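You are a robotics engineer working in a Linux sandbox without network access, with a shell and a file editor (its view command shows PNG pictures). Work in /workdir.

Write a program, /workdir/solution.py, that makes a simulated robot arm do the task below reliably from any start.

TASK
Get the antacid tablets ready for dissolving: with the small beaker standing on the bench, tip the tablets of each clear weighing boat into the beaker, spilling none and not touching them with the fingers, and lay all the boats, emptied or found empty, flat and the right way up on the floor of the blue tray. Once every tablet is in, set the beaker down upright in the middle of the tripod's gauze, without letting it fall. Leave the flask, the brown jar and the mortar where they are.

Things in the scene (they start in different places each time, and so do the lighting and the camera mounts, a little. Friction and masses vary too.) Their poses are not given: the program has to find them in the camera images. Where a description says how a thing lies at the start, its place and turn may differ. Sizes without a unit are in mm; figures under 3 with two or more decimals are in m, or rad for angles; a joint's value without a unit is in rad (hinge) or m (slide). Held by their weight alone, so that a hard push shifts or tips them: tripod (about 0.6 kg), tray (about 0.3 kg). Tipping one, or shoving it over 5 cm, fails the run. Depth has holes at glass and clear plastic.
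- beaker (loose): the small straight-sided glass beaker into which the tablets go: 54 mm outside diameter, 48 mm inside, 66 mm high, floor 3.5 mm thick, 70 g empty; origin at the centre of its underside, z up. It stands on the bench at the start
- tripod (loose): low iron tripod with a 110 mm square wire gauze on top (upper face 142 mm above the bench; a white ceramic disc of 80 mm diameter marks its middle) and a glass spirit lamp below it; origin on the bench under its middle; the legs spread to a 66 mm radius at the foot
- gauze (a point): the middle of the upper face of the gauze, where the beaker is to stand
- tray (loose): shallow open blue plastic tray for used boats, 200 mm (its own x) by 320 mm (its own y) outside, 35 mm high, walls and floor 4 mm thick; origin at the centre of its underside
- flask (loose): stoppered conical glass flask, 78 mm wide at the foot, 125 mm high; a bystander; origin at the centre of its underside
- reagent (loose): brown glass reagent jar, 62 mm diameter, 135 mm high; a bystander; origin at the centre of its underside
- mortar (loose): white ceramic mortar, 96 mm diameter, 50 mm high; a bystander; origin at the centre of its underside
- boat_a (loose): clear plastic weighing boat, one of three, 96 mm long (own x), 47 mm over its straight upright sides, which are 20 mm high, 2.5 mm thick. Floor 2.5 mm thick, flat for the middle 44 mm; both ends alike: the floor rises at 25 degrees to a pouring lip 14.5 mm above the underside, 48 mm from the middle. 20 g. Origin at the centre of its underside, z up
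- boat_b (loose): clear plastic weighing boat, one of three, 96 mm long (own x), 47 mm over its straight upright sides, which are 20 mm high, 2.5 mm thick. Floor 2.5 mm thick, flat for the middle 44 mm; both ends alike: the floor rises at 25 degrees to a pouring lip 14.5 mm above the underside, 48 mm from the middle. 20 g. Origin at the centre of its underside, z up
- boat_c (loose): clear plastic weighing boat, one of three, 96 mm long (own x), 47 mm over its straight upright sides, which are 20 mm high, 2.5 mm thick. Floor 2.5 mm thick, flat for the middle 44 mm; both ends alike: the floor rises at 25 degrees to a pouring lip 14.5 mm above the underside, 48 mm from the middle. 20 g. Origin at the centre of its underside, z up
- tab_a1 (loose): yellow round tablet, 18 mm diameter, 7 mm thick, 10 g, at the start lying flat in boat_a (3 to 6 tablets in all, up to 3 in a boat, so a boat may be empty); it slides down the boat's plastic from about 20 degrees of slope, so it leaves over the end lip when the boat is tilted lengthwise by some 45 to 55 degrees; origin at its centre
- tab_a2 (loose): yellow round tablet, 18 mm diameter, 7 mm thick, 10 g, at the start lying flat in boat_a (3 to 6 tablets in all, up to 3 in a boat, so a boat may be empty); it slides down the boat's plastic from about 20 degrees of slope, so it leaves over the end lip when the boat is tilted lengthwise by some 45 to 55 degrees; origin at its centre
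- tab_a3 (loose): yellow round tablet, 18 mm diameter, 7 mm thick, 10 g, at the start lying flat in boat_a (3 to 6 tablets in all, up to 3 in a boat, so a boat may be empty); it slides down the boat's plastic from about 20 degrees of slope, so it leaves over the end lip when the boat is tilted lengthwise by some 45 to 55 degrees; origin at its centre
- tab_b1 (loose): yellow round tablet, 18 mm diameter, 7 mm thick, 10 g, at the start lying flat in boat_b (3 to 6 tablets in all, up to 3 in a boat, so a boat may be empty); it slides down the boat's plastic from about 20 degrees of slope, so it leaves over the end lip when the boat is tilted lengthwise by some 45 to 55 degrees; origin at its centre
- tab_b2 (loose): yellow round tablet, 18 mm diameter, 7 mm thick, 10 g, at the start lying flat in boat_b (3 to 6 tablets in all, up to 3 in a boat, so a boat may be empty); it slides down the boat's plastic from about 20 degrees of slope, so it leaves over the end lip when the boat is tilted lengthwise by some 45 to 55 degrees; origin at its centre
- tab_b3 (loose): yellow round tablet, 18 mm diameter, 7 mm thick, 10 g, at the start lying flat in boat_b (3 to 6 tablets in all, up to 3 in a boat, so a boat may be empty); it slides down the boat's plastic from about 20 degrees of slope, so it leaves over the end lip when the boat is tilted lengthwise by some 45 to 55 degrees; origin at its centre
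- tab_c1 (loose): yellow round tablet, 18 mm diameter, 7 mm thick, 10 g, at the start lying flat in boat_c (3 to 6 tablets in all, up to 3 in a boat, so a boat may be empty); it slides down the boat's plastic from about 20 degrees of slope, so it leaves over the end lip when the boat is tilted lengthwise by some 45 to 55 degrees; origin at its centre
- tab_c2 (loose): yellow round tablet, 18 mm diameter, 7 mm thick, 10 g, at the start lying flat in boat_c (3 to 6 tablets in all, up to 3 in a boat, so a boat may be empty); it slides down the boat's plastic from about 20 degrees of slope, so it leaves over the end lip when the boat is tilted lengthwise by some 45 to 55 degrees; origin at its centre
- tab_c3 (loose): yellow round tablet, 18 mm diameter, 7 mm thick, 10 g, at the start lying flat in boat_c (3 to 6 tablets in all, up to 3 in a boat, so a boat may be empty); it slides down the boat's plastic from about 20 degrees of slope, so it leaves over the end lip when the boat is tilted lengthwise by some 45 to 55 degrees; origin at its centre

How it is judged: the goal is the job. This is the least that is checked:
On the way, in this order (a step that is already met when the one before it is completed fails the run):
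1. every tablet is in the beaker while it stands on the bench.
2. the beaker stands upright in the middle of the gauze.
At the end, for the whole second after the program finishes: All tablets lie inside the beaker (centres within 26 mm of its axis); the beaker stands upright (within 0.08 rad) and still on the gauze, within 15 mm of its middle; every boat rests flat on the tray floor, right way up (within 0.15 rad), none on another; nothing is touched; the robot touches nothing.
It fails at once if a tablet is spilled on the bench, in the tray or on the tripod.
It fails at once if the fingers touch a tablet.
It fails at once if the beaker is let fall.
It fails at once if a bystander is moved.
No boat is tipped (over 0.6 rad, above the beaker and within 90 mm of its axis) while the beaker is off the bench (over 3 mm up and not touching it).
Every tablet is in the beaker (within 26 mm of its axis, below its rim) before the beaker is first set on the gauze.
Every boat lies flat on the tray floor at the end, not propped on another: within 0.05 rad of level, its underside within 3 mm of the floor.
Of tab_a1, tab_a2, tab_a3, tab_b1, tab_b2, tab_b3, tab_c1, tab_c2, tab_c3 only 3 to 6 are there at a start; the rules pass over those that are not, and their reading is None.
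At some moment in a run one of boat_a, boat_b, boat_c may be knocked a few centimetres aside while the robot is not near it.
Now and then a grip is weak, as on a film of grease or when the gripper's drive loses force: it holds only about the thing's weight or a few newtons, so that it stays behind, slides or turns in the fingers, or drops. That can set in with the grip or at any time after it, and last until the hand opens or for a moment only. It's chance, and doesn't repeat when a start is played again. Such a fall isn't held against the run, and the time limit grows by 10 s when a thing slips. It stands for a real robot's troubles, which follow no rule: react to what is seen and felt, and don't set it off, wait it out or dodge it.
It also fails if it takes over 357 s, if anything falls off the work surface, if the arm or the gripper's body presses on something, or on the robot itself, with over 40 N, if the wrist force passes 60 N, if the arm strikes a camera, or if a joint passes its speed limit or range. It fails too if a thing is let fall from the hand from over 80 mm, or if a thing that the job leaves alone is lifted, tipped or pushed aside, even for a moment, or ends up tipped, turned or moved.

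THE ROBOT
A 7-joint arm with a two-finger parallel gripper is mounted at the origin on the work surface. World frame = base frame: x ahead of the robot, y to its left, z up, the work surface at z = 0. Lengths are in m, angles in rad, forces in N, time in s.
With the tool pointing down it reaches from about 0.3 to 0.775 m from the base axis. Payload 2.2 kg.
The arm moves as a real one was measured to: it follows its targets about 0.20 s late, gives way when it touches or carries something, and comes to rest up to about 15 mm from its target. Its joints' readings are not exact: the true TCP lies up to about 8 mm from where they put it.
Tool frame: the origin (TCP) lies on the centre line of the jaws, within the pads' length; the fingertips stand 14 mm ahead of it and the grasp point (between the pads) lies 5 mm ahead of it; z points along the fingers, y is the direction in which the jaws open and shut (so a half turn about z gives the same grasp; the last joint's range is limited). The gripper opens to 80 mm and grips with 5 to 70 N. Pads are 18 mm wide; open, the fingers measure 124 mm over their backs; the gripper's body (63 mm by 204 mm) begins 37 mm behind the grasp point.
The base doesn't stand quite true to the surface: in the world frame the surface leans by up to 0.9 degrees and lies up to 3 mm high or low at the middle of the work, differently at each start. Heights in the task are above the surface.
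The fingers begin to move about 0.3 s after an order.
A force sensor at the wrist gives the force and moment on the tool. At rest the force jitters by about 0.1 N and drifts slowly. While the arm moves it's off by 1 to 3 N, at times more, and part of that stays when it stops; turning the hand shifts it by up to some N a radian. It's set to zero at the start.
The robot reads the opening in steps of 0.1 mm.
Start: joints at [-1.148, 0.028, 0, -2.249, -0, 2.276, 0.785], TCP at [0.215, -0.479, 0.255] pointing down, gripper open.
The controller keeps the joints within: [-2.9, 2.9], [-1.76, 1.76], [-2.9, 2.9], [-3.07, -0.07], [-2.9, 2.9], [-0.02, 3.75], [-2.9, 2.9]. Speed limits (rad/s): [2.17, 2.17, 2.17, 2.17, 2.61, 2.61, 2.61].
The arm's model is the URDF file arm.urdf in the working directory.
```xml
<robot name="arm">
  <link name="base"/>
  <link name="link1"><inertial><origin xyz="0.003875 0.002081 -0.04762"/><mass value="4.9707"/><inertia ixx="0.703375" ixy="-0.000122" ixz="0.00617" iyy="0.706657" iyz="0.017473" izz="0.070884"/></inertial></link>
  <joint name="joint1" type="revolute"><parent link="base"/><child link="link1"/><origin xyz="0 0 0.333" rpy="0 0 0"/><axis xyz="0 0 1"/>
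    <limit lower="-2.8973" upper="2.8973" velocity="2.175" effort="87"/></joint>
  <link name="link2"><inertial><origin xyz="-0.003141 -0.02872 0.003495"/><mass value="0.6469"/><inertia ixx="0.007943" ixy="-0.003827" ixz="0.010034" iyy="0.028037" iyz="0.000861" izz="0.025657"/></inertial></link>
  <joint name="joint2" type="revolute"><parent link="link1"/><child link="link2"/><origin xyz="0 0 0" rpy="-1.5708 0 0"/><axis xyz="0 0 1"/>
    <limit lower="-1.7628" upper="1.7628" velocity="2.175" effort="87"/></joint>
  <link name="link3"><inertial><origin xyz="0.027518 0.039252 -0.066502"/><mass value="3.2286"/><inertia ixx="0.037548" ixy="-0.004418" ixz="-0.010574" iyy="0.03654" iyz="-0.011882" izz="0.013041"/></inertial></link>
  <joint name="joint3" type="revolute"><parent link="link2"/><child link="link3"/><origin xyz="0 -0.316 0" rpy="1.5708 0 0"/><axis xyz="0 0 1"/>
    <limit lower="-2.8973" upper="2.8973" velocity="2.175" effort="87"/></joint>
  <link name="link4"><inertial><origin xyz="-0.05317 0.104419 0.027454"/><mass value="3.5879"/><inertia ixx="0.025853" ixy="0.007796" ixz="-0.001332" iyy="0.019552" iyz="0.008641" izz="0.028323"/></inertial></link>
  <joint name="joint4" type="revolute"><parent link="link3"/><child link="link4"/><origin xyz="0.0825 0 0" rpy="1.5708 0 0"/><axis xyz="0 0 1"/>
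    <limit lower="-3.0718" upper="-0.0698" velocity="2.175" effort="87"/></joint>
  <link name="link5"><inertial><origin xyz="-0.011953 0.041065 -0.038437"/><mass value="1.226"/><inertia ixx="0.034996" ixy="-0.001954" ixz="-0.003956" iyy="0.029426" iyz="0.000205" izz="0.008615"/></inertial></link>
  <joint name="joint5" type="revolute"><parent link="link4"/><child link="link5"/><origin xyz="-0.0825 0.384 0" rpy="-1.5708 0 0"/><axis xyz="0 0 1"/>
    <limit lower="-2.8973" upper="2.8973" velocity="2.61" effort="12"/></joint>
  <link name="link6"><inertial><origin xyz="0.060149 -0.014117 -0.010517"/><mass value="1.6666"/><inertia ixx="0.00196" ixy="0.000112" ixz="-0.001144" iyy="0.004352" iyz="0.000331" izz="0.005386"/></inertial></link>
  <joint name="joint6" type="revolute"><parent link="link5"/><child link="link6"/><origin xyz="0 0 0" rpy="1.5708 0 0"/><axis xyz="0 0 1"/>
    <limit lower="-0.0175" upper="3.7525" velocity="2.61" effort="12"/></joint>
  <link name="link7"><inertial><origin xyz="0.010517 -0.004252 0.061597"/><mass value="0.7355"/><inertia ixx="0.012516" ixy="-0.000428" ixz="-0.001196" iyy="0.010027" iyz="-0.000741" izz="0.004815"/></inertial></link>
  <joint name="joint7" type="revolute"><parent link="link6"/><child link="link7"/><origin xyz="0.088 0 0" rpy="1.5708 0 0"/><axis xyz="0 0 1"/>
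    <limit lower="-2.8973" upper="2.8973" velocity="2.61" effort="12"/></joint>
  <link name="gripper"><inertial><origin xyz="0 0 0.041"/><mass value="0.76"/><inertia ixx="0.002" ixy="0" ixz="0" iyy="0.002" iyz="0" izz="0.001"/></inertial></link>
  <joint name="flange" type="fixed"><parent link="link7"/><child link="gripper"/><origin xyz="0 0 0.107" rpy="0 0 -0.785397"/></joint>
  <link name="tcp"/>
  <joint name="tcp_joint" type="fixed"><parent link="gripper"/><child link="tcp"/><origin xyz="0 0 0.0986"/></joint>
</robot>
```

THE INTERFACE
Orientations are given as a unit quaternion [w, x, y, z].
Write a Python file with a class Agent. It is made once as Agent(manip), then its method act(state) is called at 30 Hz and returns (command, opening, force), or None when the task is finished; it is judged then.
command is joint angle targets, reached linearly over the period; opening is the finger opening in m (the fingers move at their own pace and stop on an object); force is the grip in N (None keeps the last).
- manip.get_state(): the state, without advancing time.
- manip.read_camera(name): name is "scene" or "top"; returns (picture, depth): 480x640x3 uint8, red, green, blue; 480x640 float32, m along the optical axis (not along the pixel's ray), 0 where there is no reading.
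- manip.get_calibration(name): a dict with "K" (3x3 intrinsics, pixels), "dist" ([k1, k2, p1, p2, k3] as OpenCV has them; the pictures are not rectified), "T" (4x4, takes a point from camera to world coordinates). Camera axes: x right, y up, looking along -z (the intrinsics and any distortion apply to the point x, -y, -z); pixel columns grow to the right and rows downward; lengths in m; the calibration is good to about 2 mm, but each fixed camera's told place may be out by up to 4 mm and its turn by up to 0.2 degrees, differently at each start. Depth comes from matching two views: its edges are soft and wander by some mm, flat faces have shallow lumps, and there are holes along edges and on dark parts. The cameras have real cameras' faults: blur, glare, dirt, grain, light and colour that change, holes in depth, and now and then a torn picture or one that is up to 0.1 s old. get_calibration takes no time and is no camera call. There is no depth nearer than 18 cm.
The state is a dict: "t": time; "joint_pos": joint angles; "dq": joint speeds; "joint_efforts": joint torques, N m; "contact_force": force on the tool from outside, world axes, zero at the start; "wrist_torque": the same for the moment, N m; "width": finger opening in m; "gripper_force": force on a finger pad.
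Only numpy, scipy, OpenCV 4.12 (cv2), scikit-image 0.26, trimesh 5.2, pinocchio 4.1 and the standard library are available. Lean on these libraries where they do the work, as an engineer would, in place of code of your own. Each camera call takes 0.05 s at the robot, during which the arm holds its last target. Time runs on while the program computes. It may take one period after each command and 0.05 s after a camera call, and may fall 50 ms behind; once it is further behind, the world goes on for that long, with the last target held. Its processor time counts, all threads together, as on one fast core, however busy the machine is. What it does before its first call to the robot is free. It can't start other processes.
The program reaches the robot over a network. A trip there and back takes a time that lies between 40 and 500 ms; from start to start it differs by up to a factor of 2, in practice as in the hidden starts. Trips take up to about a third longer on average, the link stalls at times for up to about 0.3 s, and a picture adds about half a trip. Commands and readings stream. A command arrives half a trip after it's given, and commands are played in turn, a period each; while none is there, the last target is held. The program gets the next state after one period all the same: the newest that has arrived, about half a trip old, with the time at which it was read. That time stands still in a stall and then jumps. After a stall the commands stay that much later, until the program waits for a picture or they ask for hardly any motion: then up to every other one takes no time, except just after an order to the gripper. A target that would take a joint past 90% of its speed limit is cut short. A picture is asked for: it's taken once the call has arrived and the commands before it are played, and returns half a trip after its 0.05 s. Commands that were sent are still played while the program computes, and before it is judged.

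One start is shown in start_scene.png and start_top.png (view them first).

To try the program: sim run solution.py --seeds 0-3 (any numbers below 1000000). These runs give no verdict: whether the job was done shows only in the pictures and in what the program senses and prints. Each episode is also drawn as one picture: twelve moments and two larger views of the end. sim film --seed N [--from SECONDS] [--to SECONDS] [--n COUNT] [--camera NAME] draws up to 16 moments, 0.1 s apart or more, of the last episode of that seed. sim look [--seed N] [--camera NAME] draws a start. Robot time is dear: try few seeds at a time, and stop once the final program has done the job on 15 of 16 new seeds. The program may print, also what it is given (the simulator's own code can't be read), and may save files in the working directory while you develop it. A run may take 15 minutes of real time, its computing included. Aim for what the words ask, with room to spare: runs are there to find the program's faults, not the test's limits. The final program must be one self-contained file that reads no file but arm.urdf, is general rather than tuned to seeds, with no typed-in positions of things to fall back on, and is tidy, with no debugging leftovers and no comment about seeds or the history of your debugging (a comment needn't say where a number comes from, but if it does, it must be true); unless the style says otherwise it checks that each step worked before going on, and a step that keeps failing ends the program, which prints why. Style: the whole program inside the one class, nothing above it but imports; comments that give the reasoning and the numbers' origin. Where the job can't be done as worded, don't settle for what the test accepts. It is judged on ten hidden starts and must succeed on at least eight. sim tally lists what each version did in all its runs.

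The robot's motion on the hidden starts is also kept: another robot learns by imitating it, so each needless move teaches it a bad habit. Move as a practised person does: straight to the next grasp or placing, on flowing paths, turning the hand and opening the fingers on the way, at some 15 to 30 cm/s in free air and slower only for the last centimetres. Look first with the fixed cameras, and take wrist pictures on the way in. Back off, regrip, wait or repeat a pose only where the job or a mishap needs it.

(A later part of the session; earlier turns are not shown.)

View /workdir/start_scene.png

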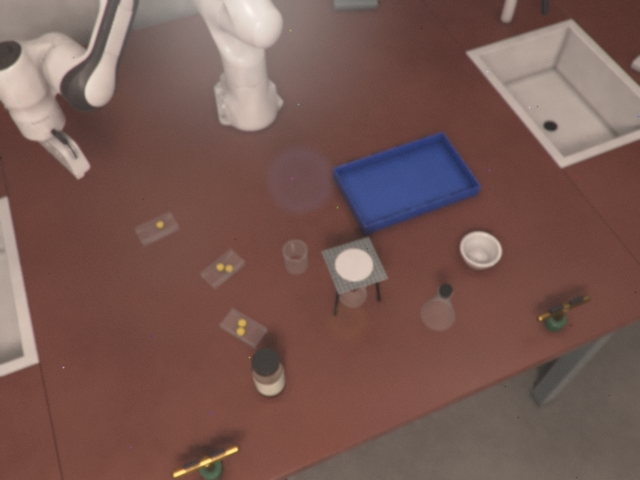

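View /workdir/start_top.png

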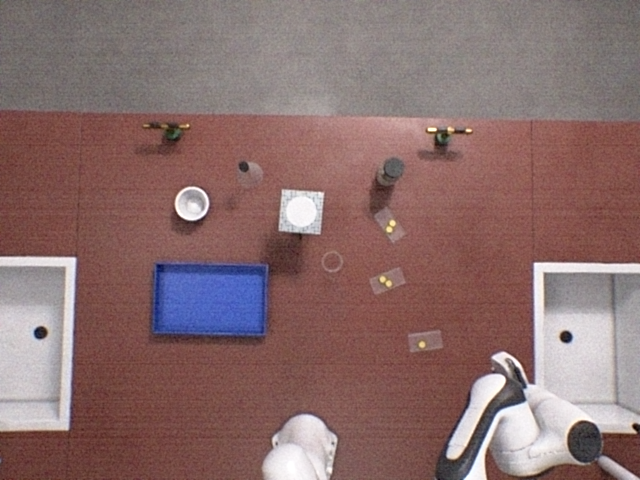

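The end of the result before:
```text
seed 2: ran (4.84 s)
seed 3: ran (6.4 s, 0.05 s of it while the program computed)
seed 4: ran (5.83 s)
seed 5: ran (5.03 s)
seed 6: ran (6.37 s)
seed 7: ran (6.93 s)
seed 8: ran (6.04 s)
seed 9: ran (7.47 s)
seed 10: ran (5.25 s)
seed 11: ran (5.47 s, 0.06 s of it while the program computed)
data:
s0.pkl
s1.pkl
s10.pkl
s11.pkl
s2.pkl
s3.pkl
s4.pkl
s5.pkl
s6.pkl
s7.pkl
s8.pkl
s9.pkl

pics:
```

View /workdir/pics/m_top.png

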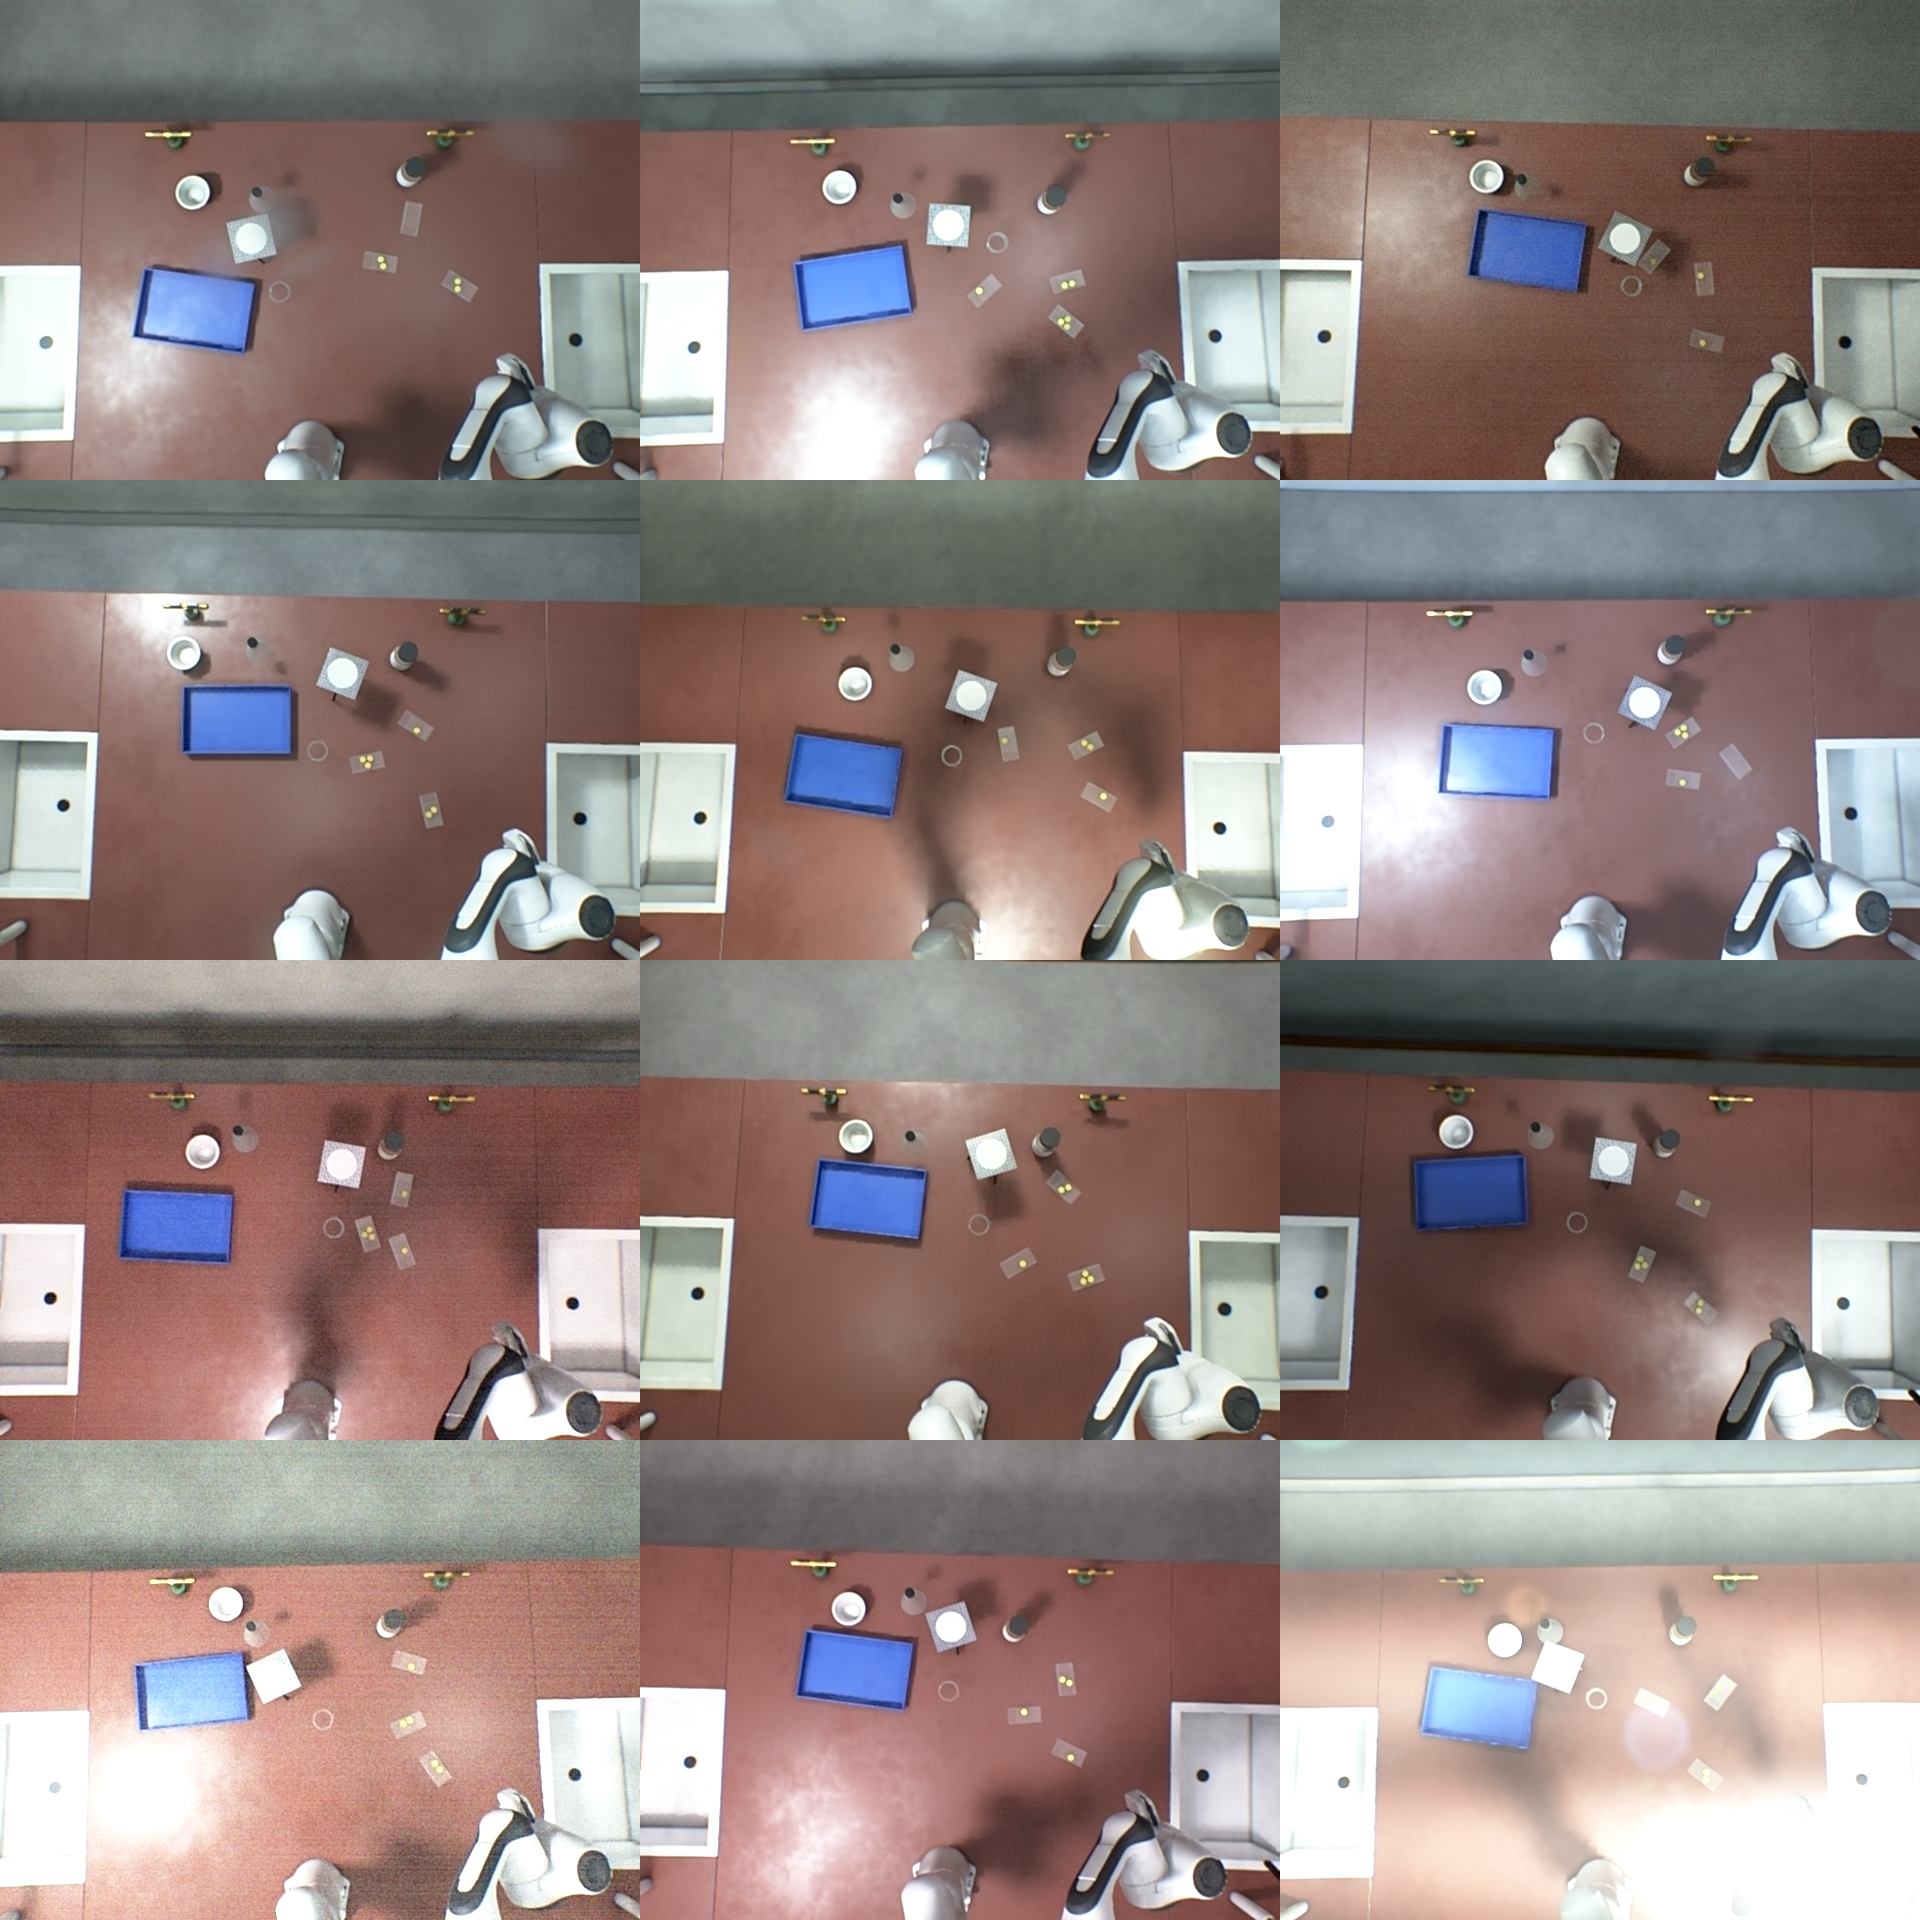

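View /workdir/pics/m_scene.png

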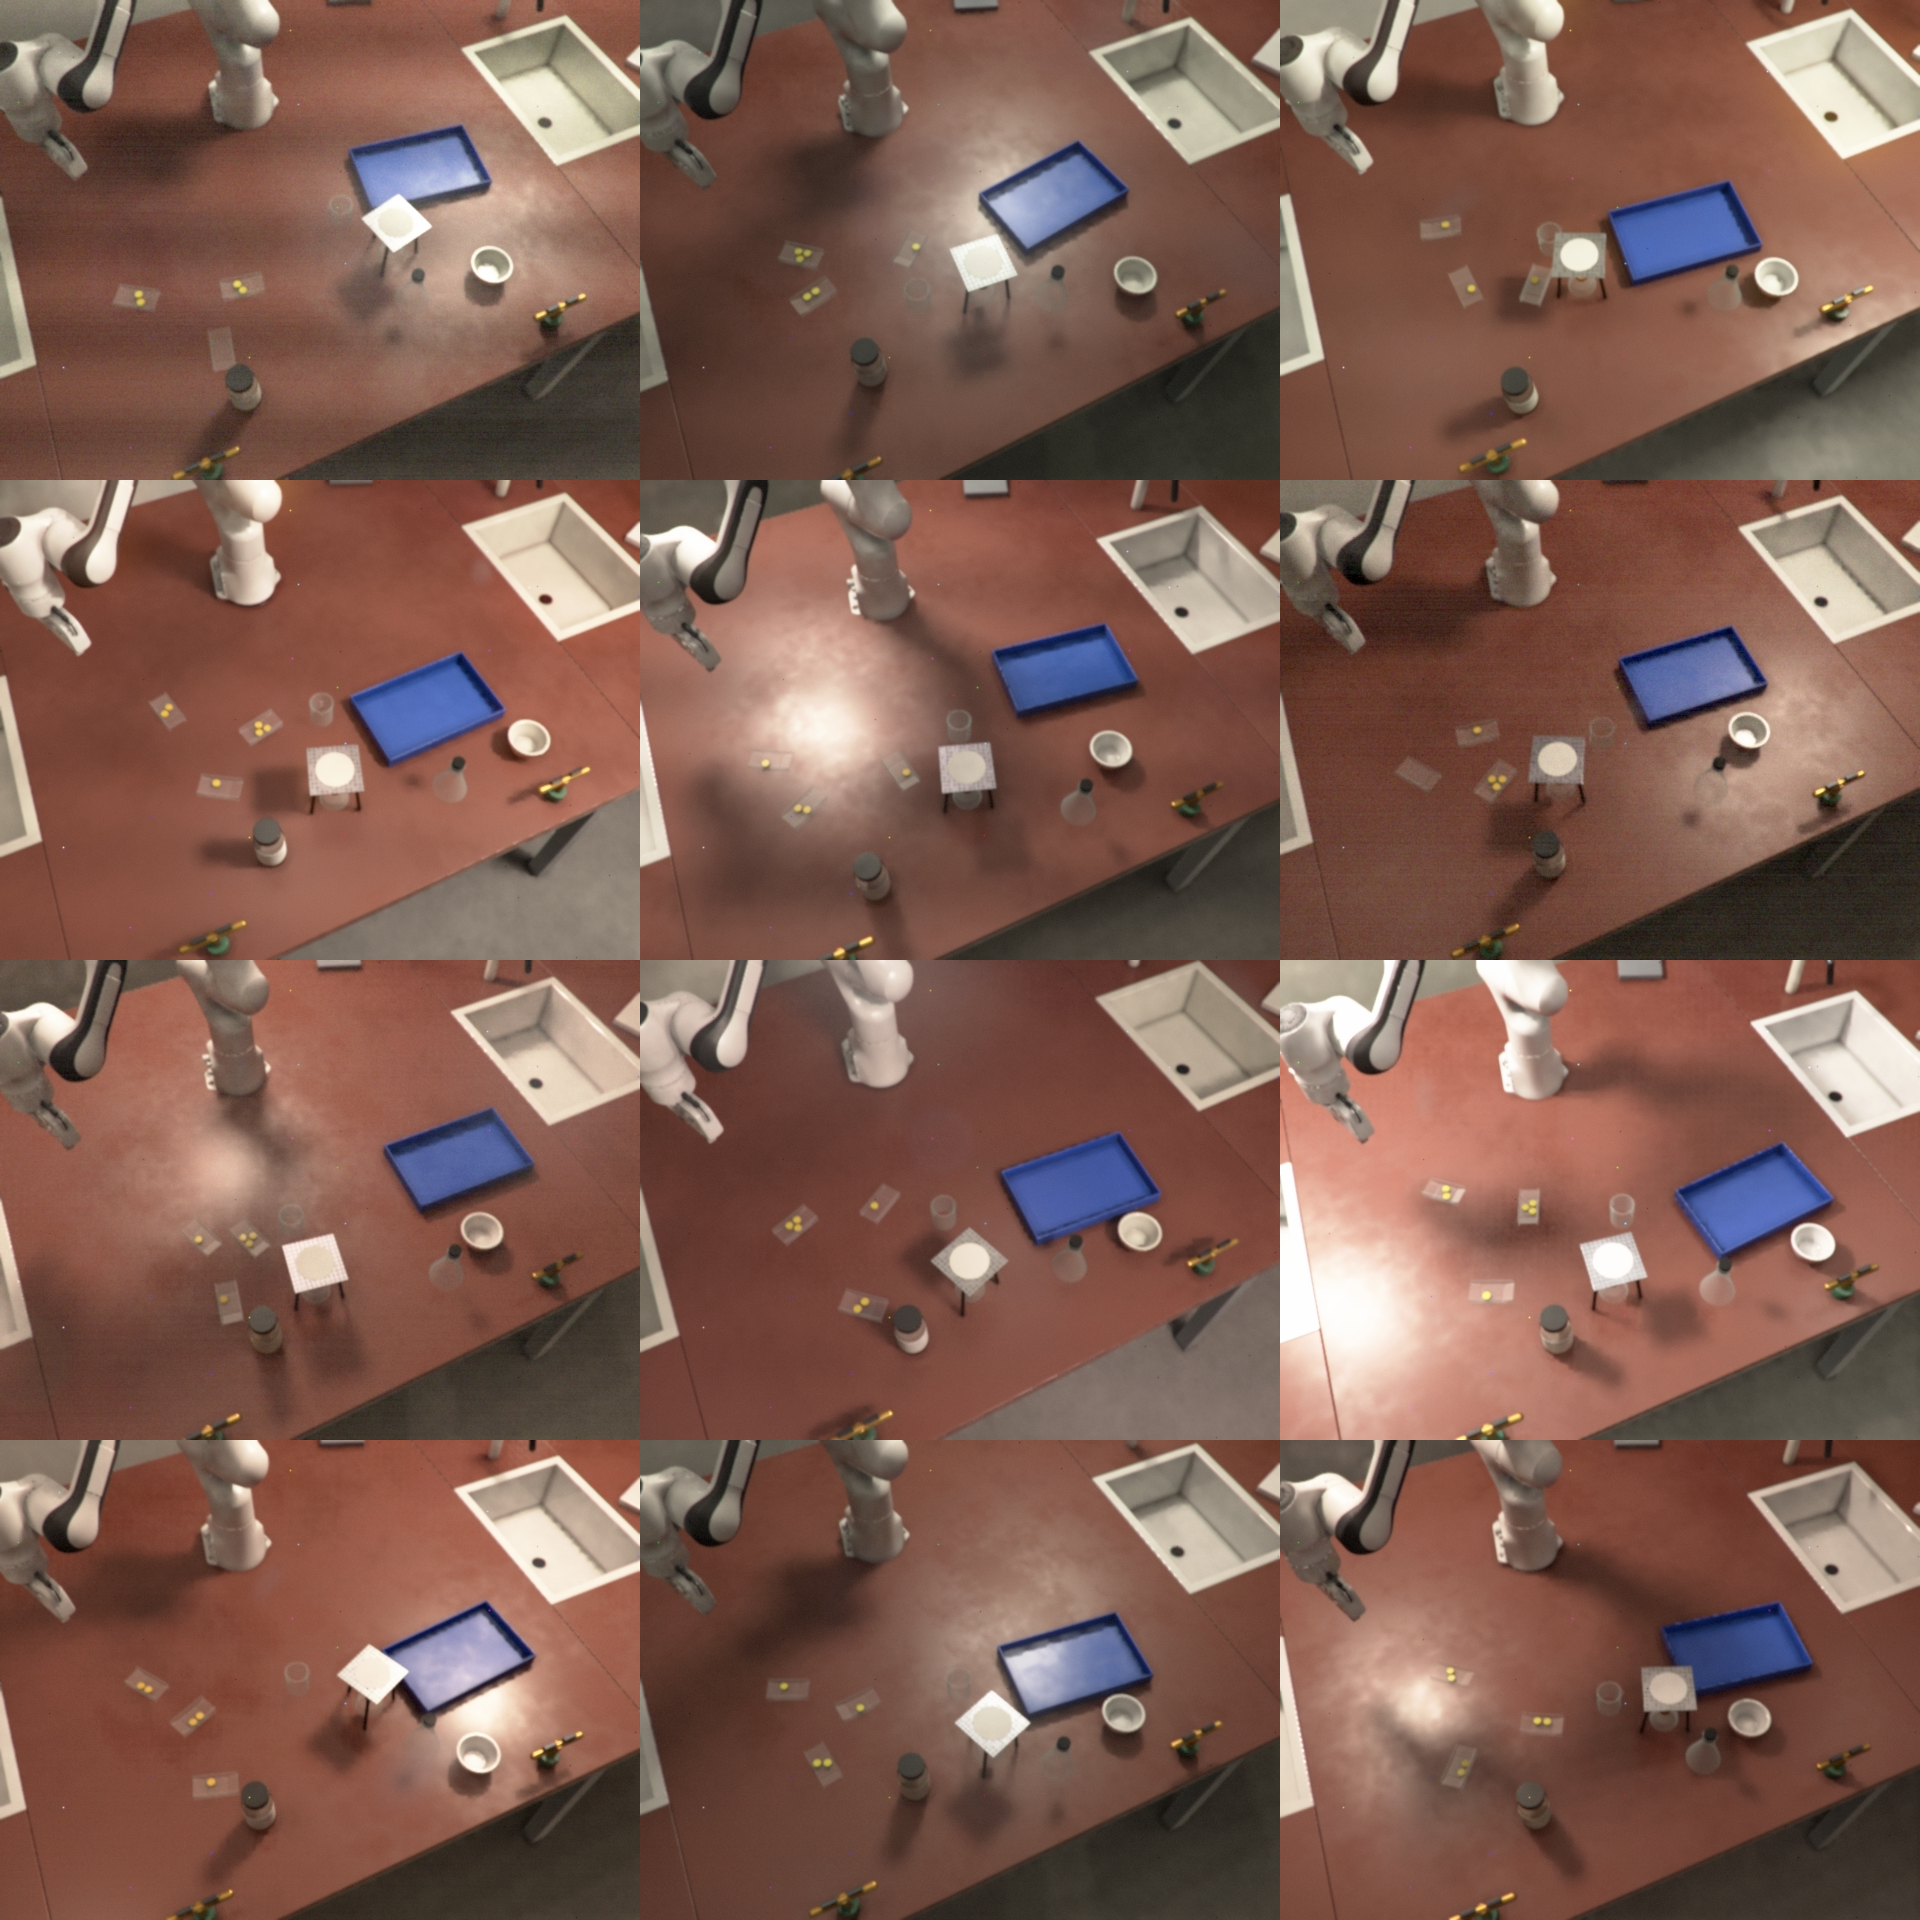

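```bash
cd /workdir; cat > dev/m2.py <<'E'
import pickle,numpy as np,cv2
def proj(cal,P):
    T=np.linalg.inv(cal['T']); p=P@T[:3,:3].T+T[:3,3]; p=p*[1,-1,-1]
    x=p[...,0]/p[...,2];y=p[...,1]/p[...,2];r=x*x+y*y;k=cal['dist'];f=1+k[0]*r+k[1]*r*r
    K=cal['K'];return np.stack([K[0,0]*x*f+K[0,2],K[1,1]*y*f+K[1,2]],-1).astype(np.float32),p[...,2]
def cloud(cal,d):
    v,u=np.mgrid[:480,:640]; n=cv2.undistortPoints(np.stack([u,v],-1).reshape(-1,1,2).astype(np.float32),cal['K'],cal['dist']).reshape(480,640,2)
    p=np.stack([n[...,0]*d,-n[...,1]*d,-d],-1); return p@cal['T'][:3,:3].T+cal['T'][:3,3]
if __name__=='__main__':
  X,Y=np.meshgrid(np.arange(.85,.25,-.0016),np.arange(.5,-.55,-.0016),indexing='ij');G=np.stack([X,Y,0*X],-1)
  rows=[]
  for i in (2,6,11,9):
    d=pickle.load(open(f'data/s{i}.pkl','rb'))
    for cam in('top','scene'):
        uv,_=proj(d['cal'][cam],G)
        im=np.mean([f[0] for f in d[cam]],0).astype(np.uint8)[:,:,::-1]
        dep=d[cam][0][1]; z=cloud(d['cal'][cam],dep)[...,2]
        c=cv2.applyColorMap(np.clip((z+.02)/.06*255,0,255).astype(np.uint8),cv2.COLORMAP_JET);c[dep==0]=0
        ho=np.mean([f[1]==0 for f in d[cam]],0); ho=np.dstack([(ho*255).astype(np.uint8)]*3)
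        rows.append(np.hstack([cv2.remap(a,uv,None,cv2.INTER_LINEAR) for a in(im,c,ho)]))
  cv2.imwrite('pics/a.png',np.vstack(rows[:4]));cv2.imwrite('pics/b.png',np.vstack(rows[4:]))
E
python3 dev/m2.py
```

View /workdir/pics/a.png

View /workdir/pics/b.png

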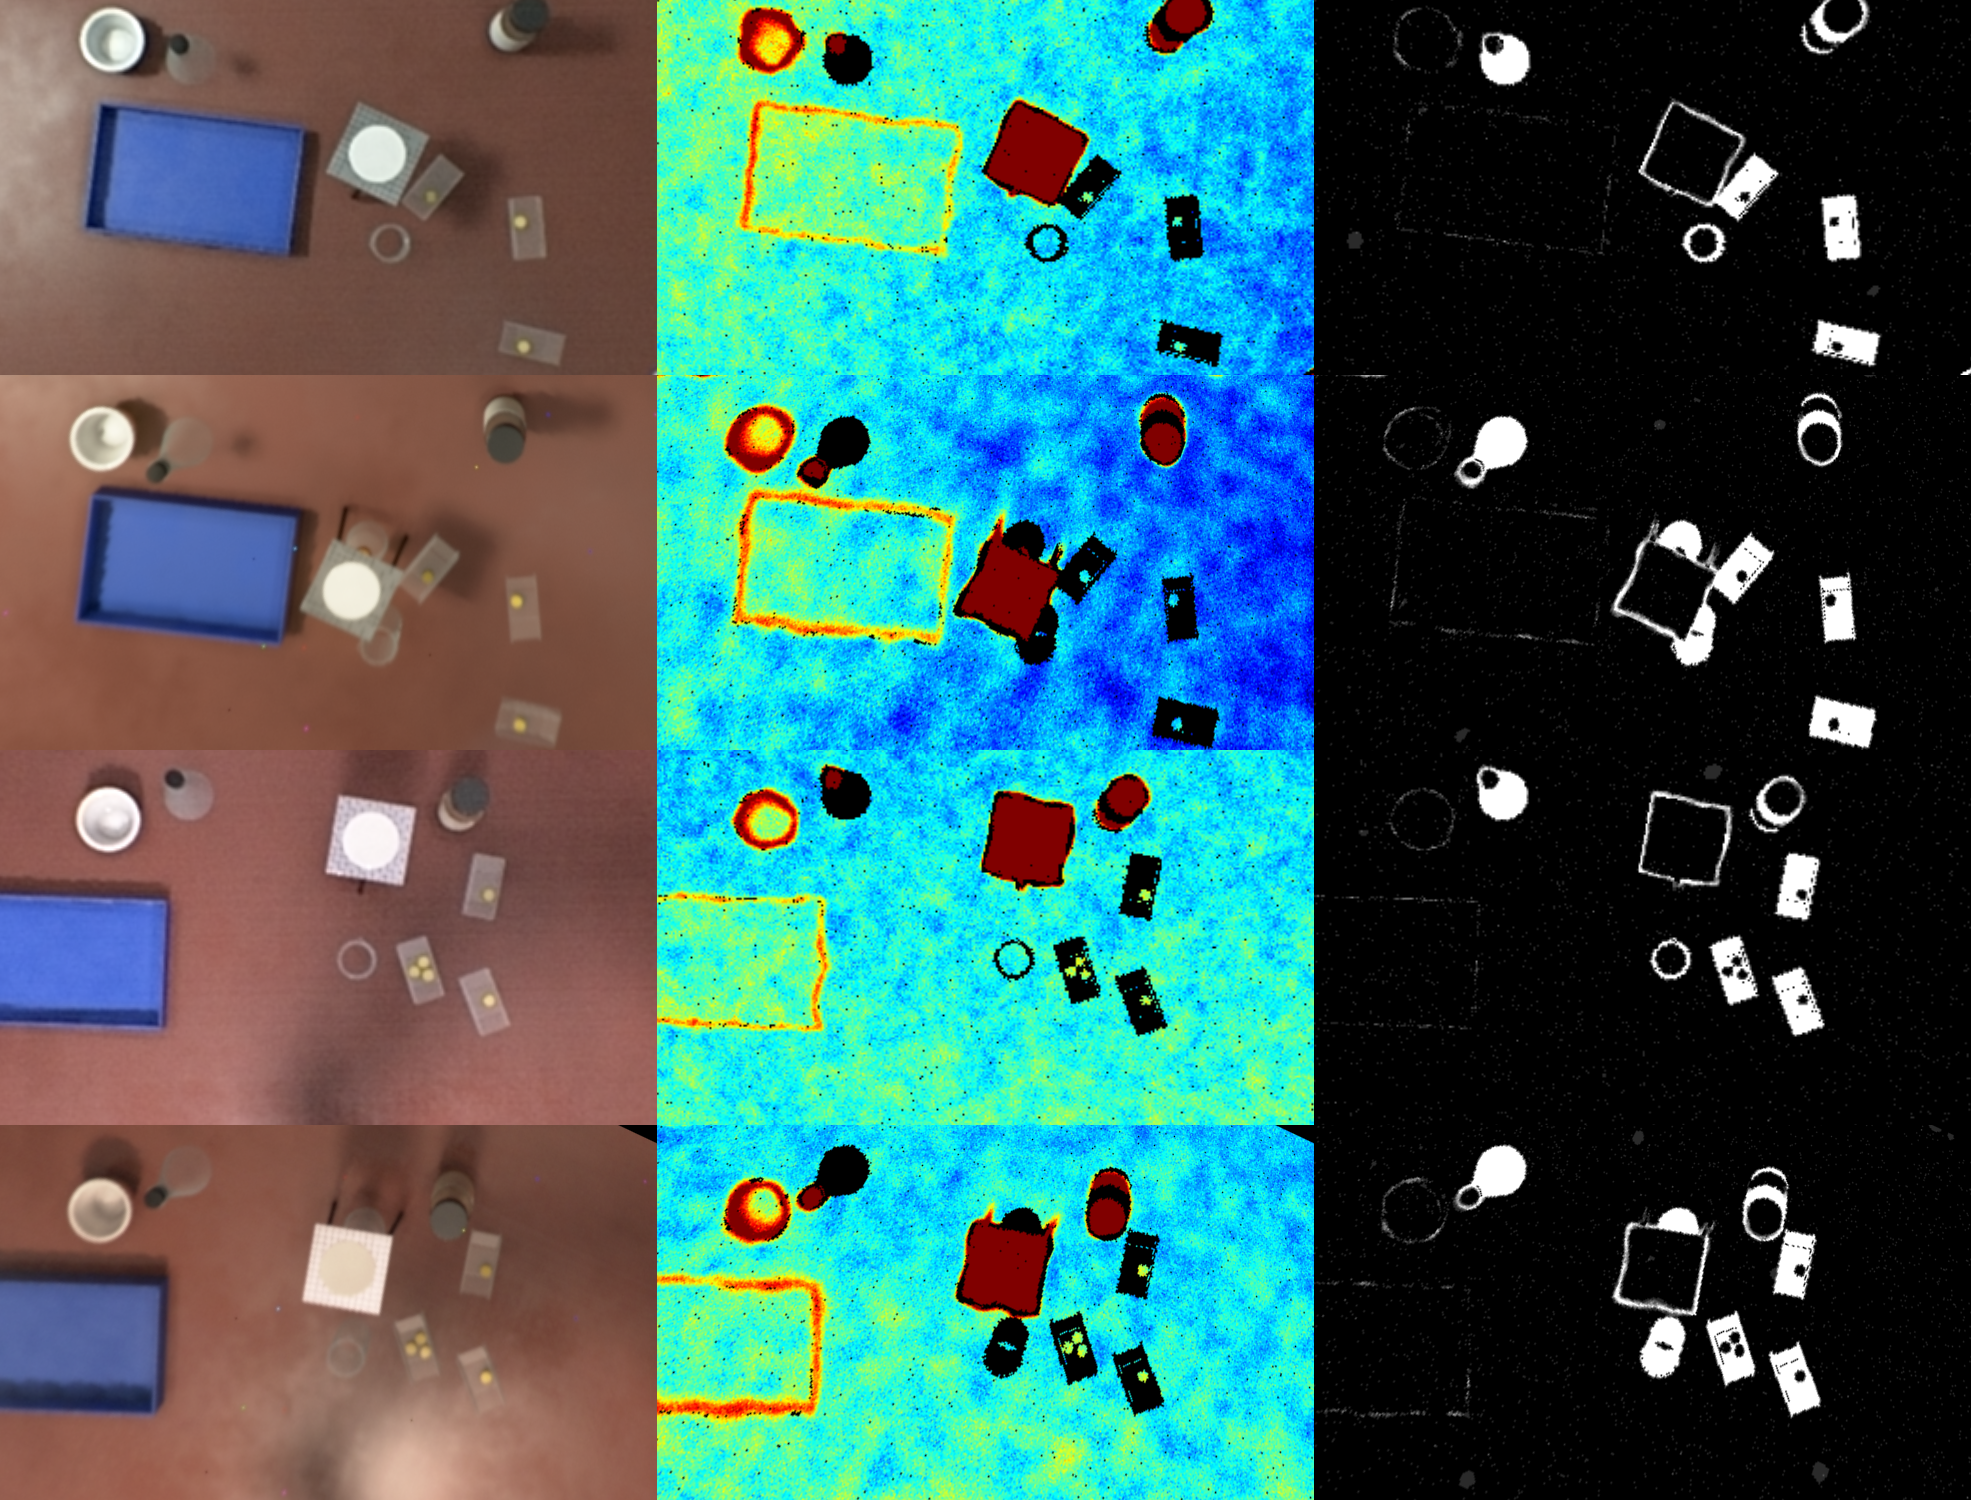

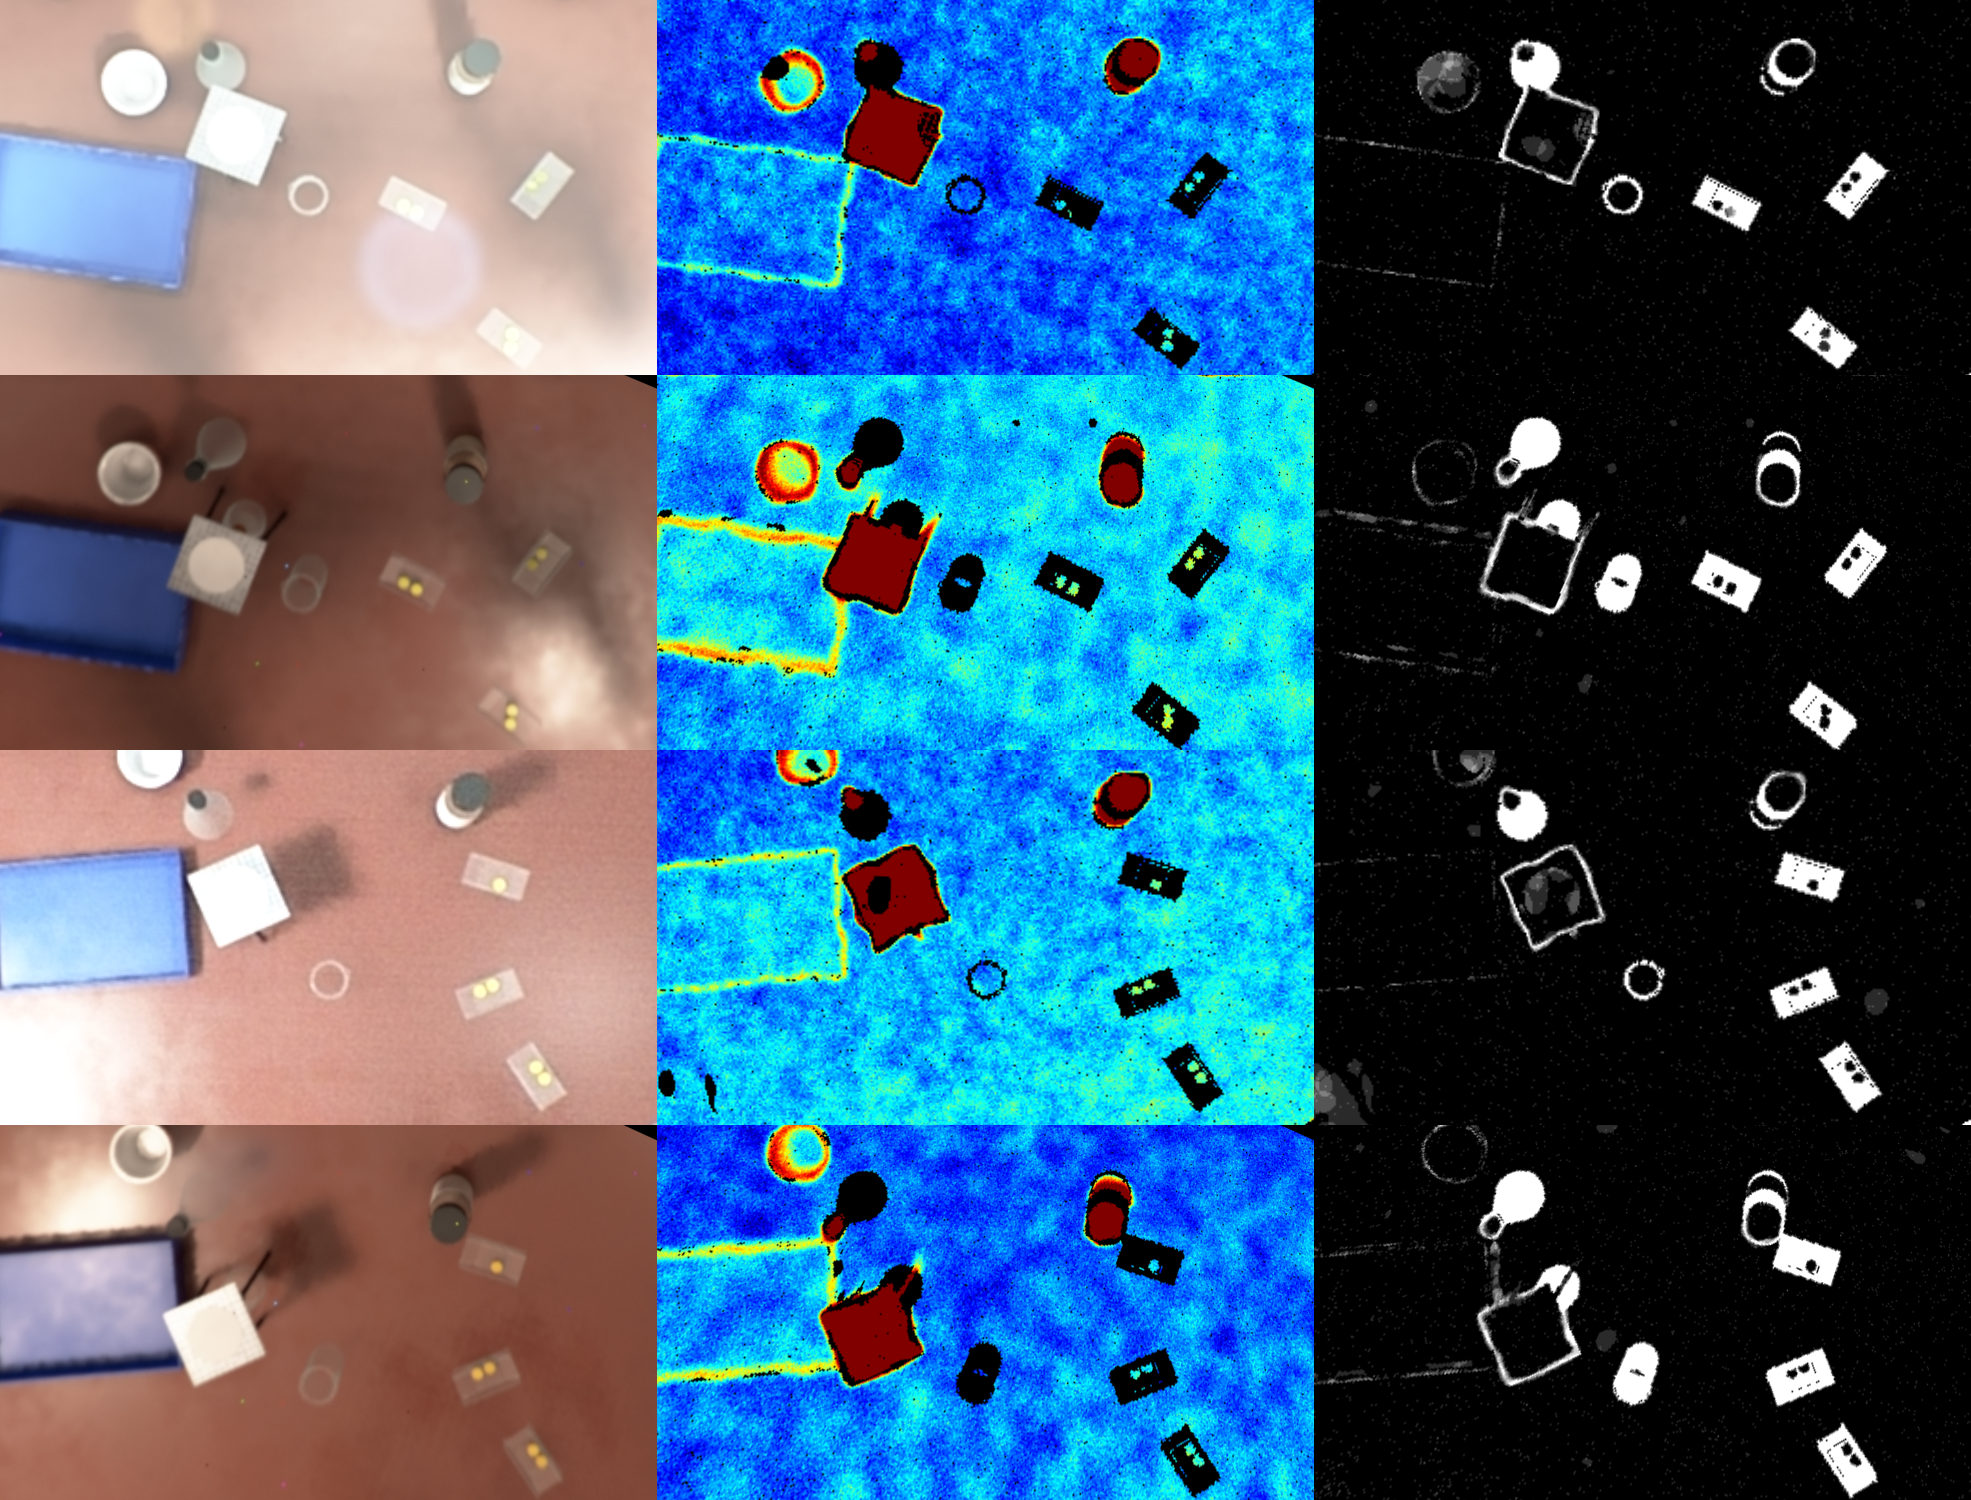

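```bash
cd /workdir; cat > dev/m3.py <<'E'
import pickle,numpy as np,cv2
rows=[]
for i,cam,x,y in((3,'scene',140,195),(8,'scene',130,200),(3,'top',290,205)):
    d=pickle.load(open(f'data/s{i}.pkl','rb'))
    im=np.mean([f[0] for f in d[cam]],0).astype(np.uint8)[:,:,::-1]
    ho=np.dstack([((d[cam][0][1]==0)*255).astype(np.uint8)]*3)
    rows.append(np.hstack([cv2.resize(a[y:y+130,x:x+230],None,fx=4,fy=4,interpolation=it) for a,it in((im,cv2.INTER_CUBIC),(ho,0))]))
cv2.imwrite('pics/a.png',np.vstack(rows))
E
python3 dev/m3.py; sim look --seed 2; sim look --seed 2 --camera foo; ls pics
```

View /workdir/pics/a.png

```text
picture: /workdir/pics/look_1.png
a.png
b.png
look_1.png
m_scene.png
m_top.png
refused: cameras: scene, top
```

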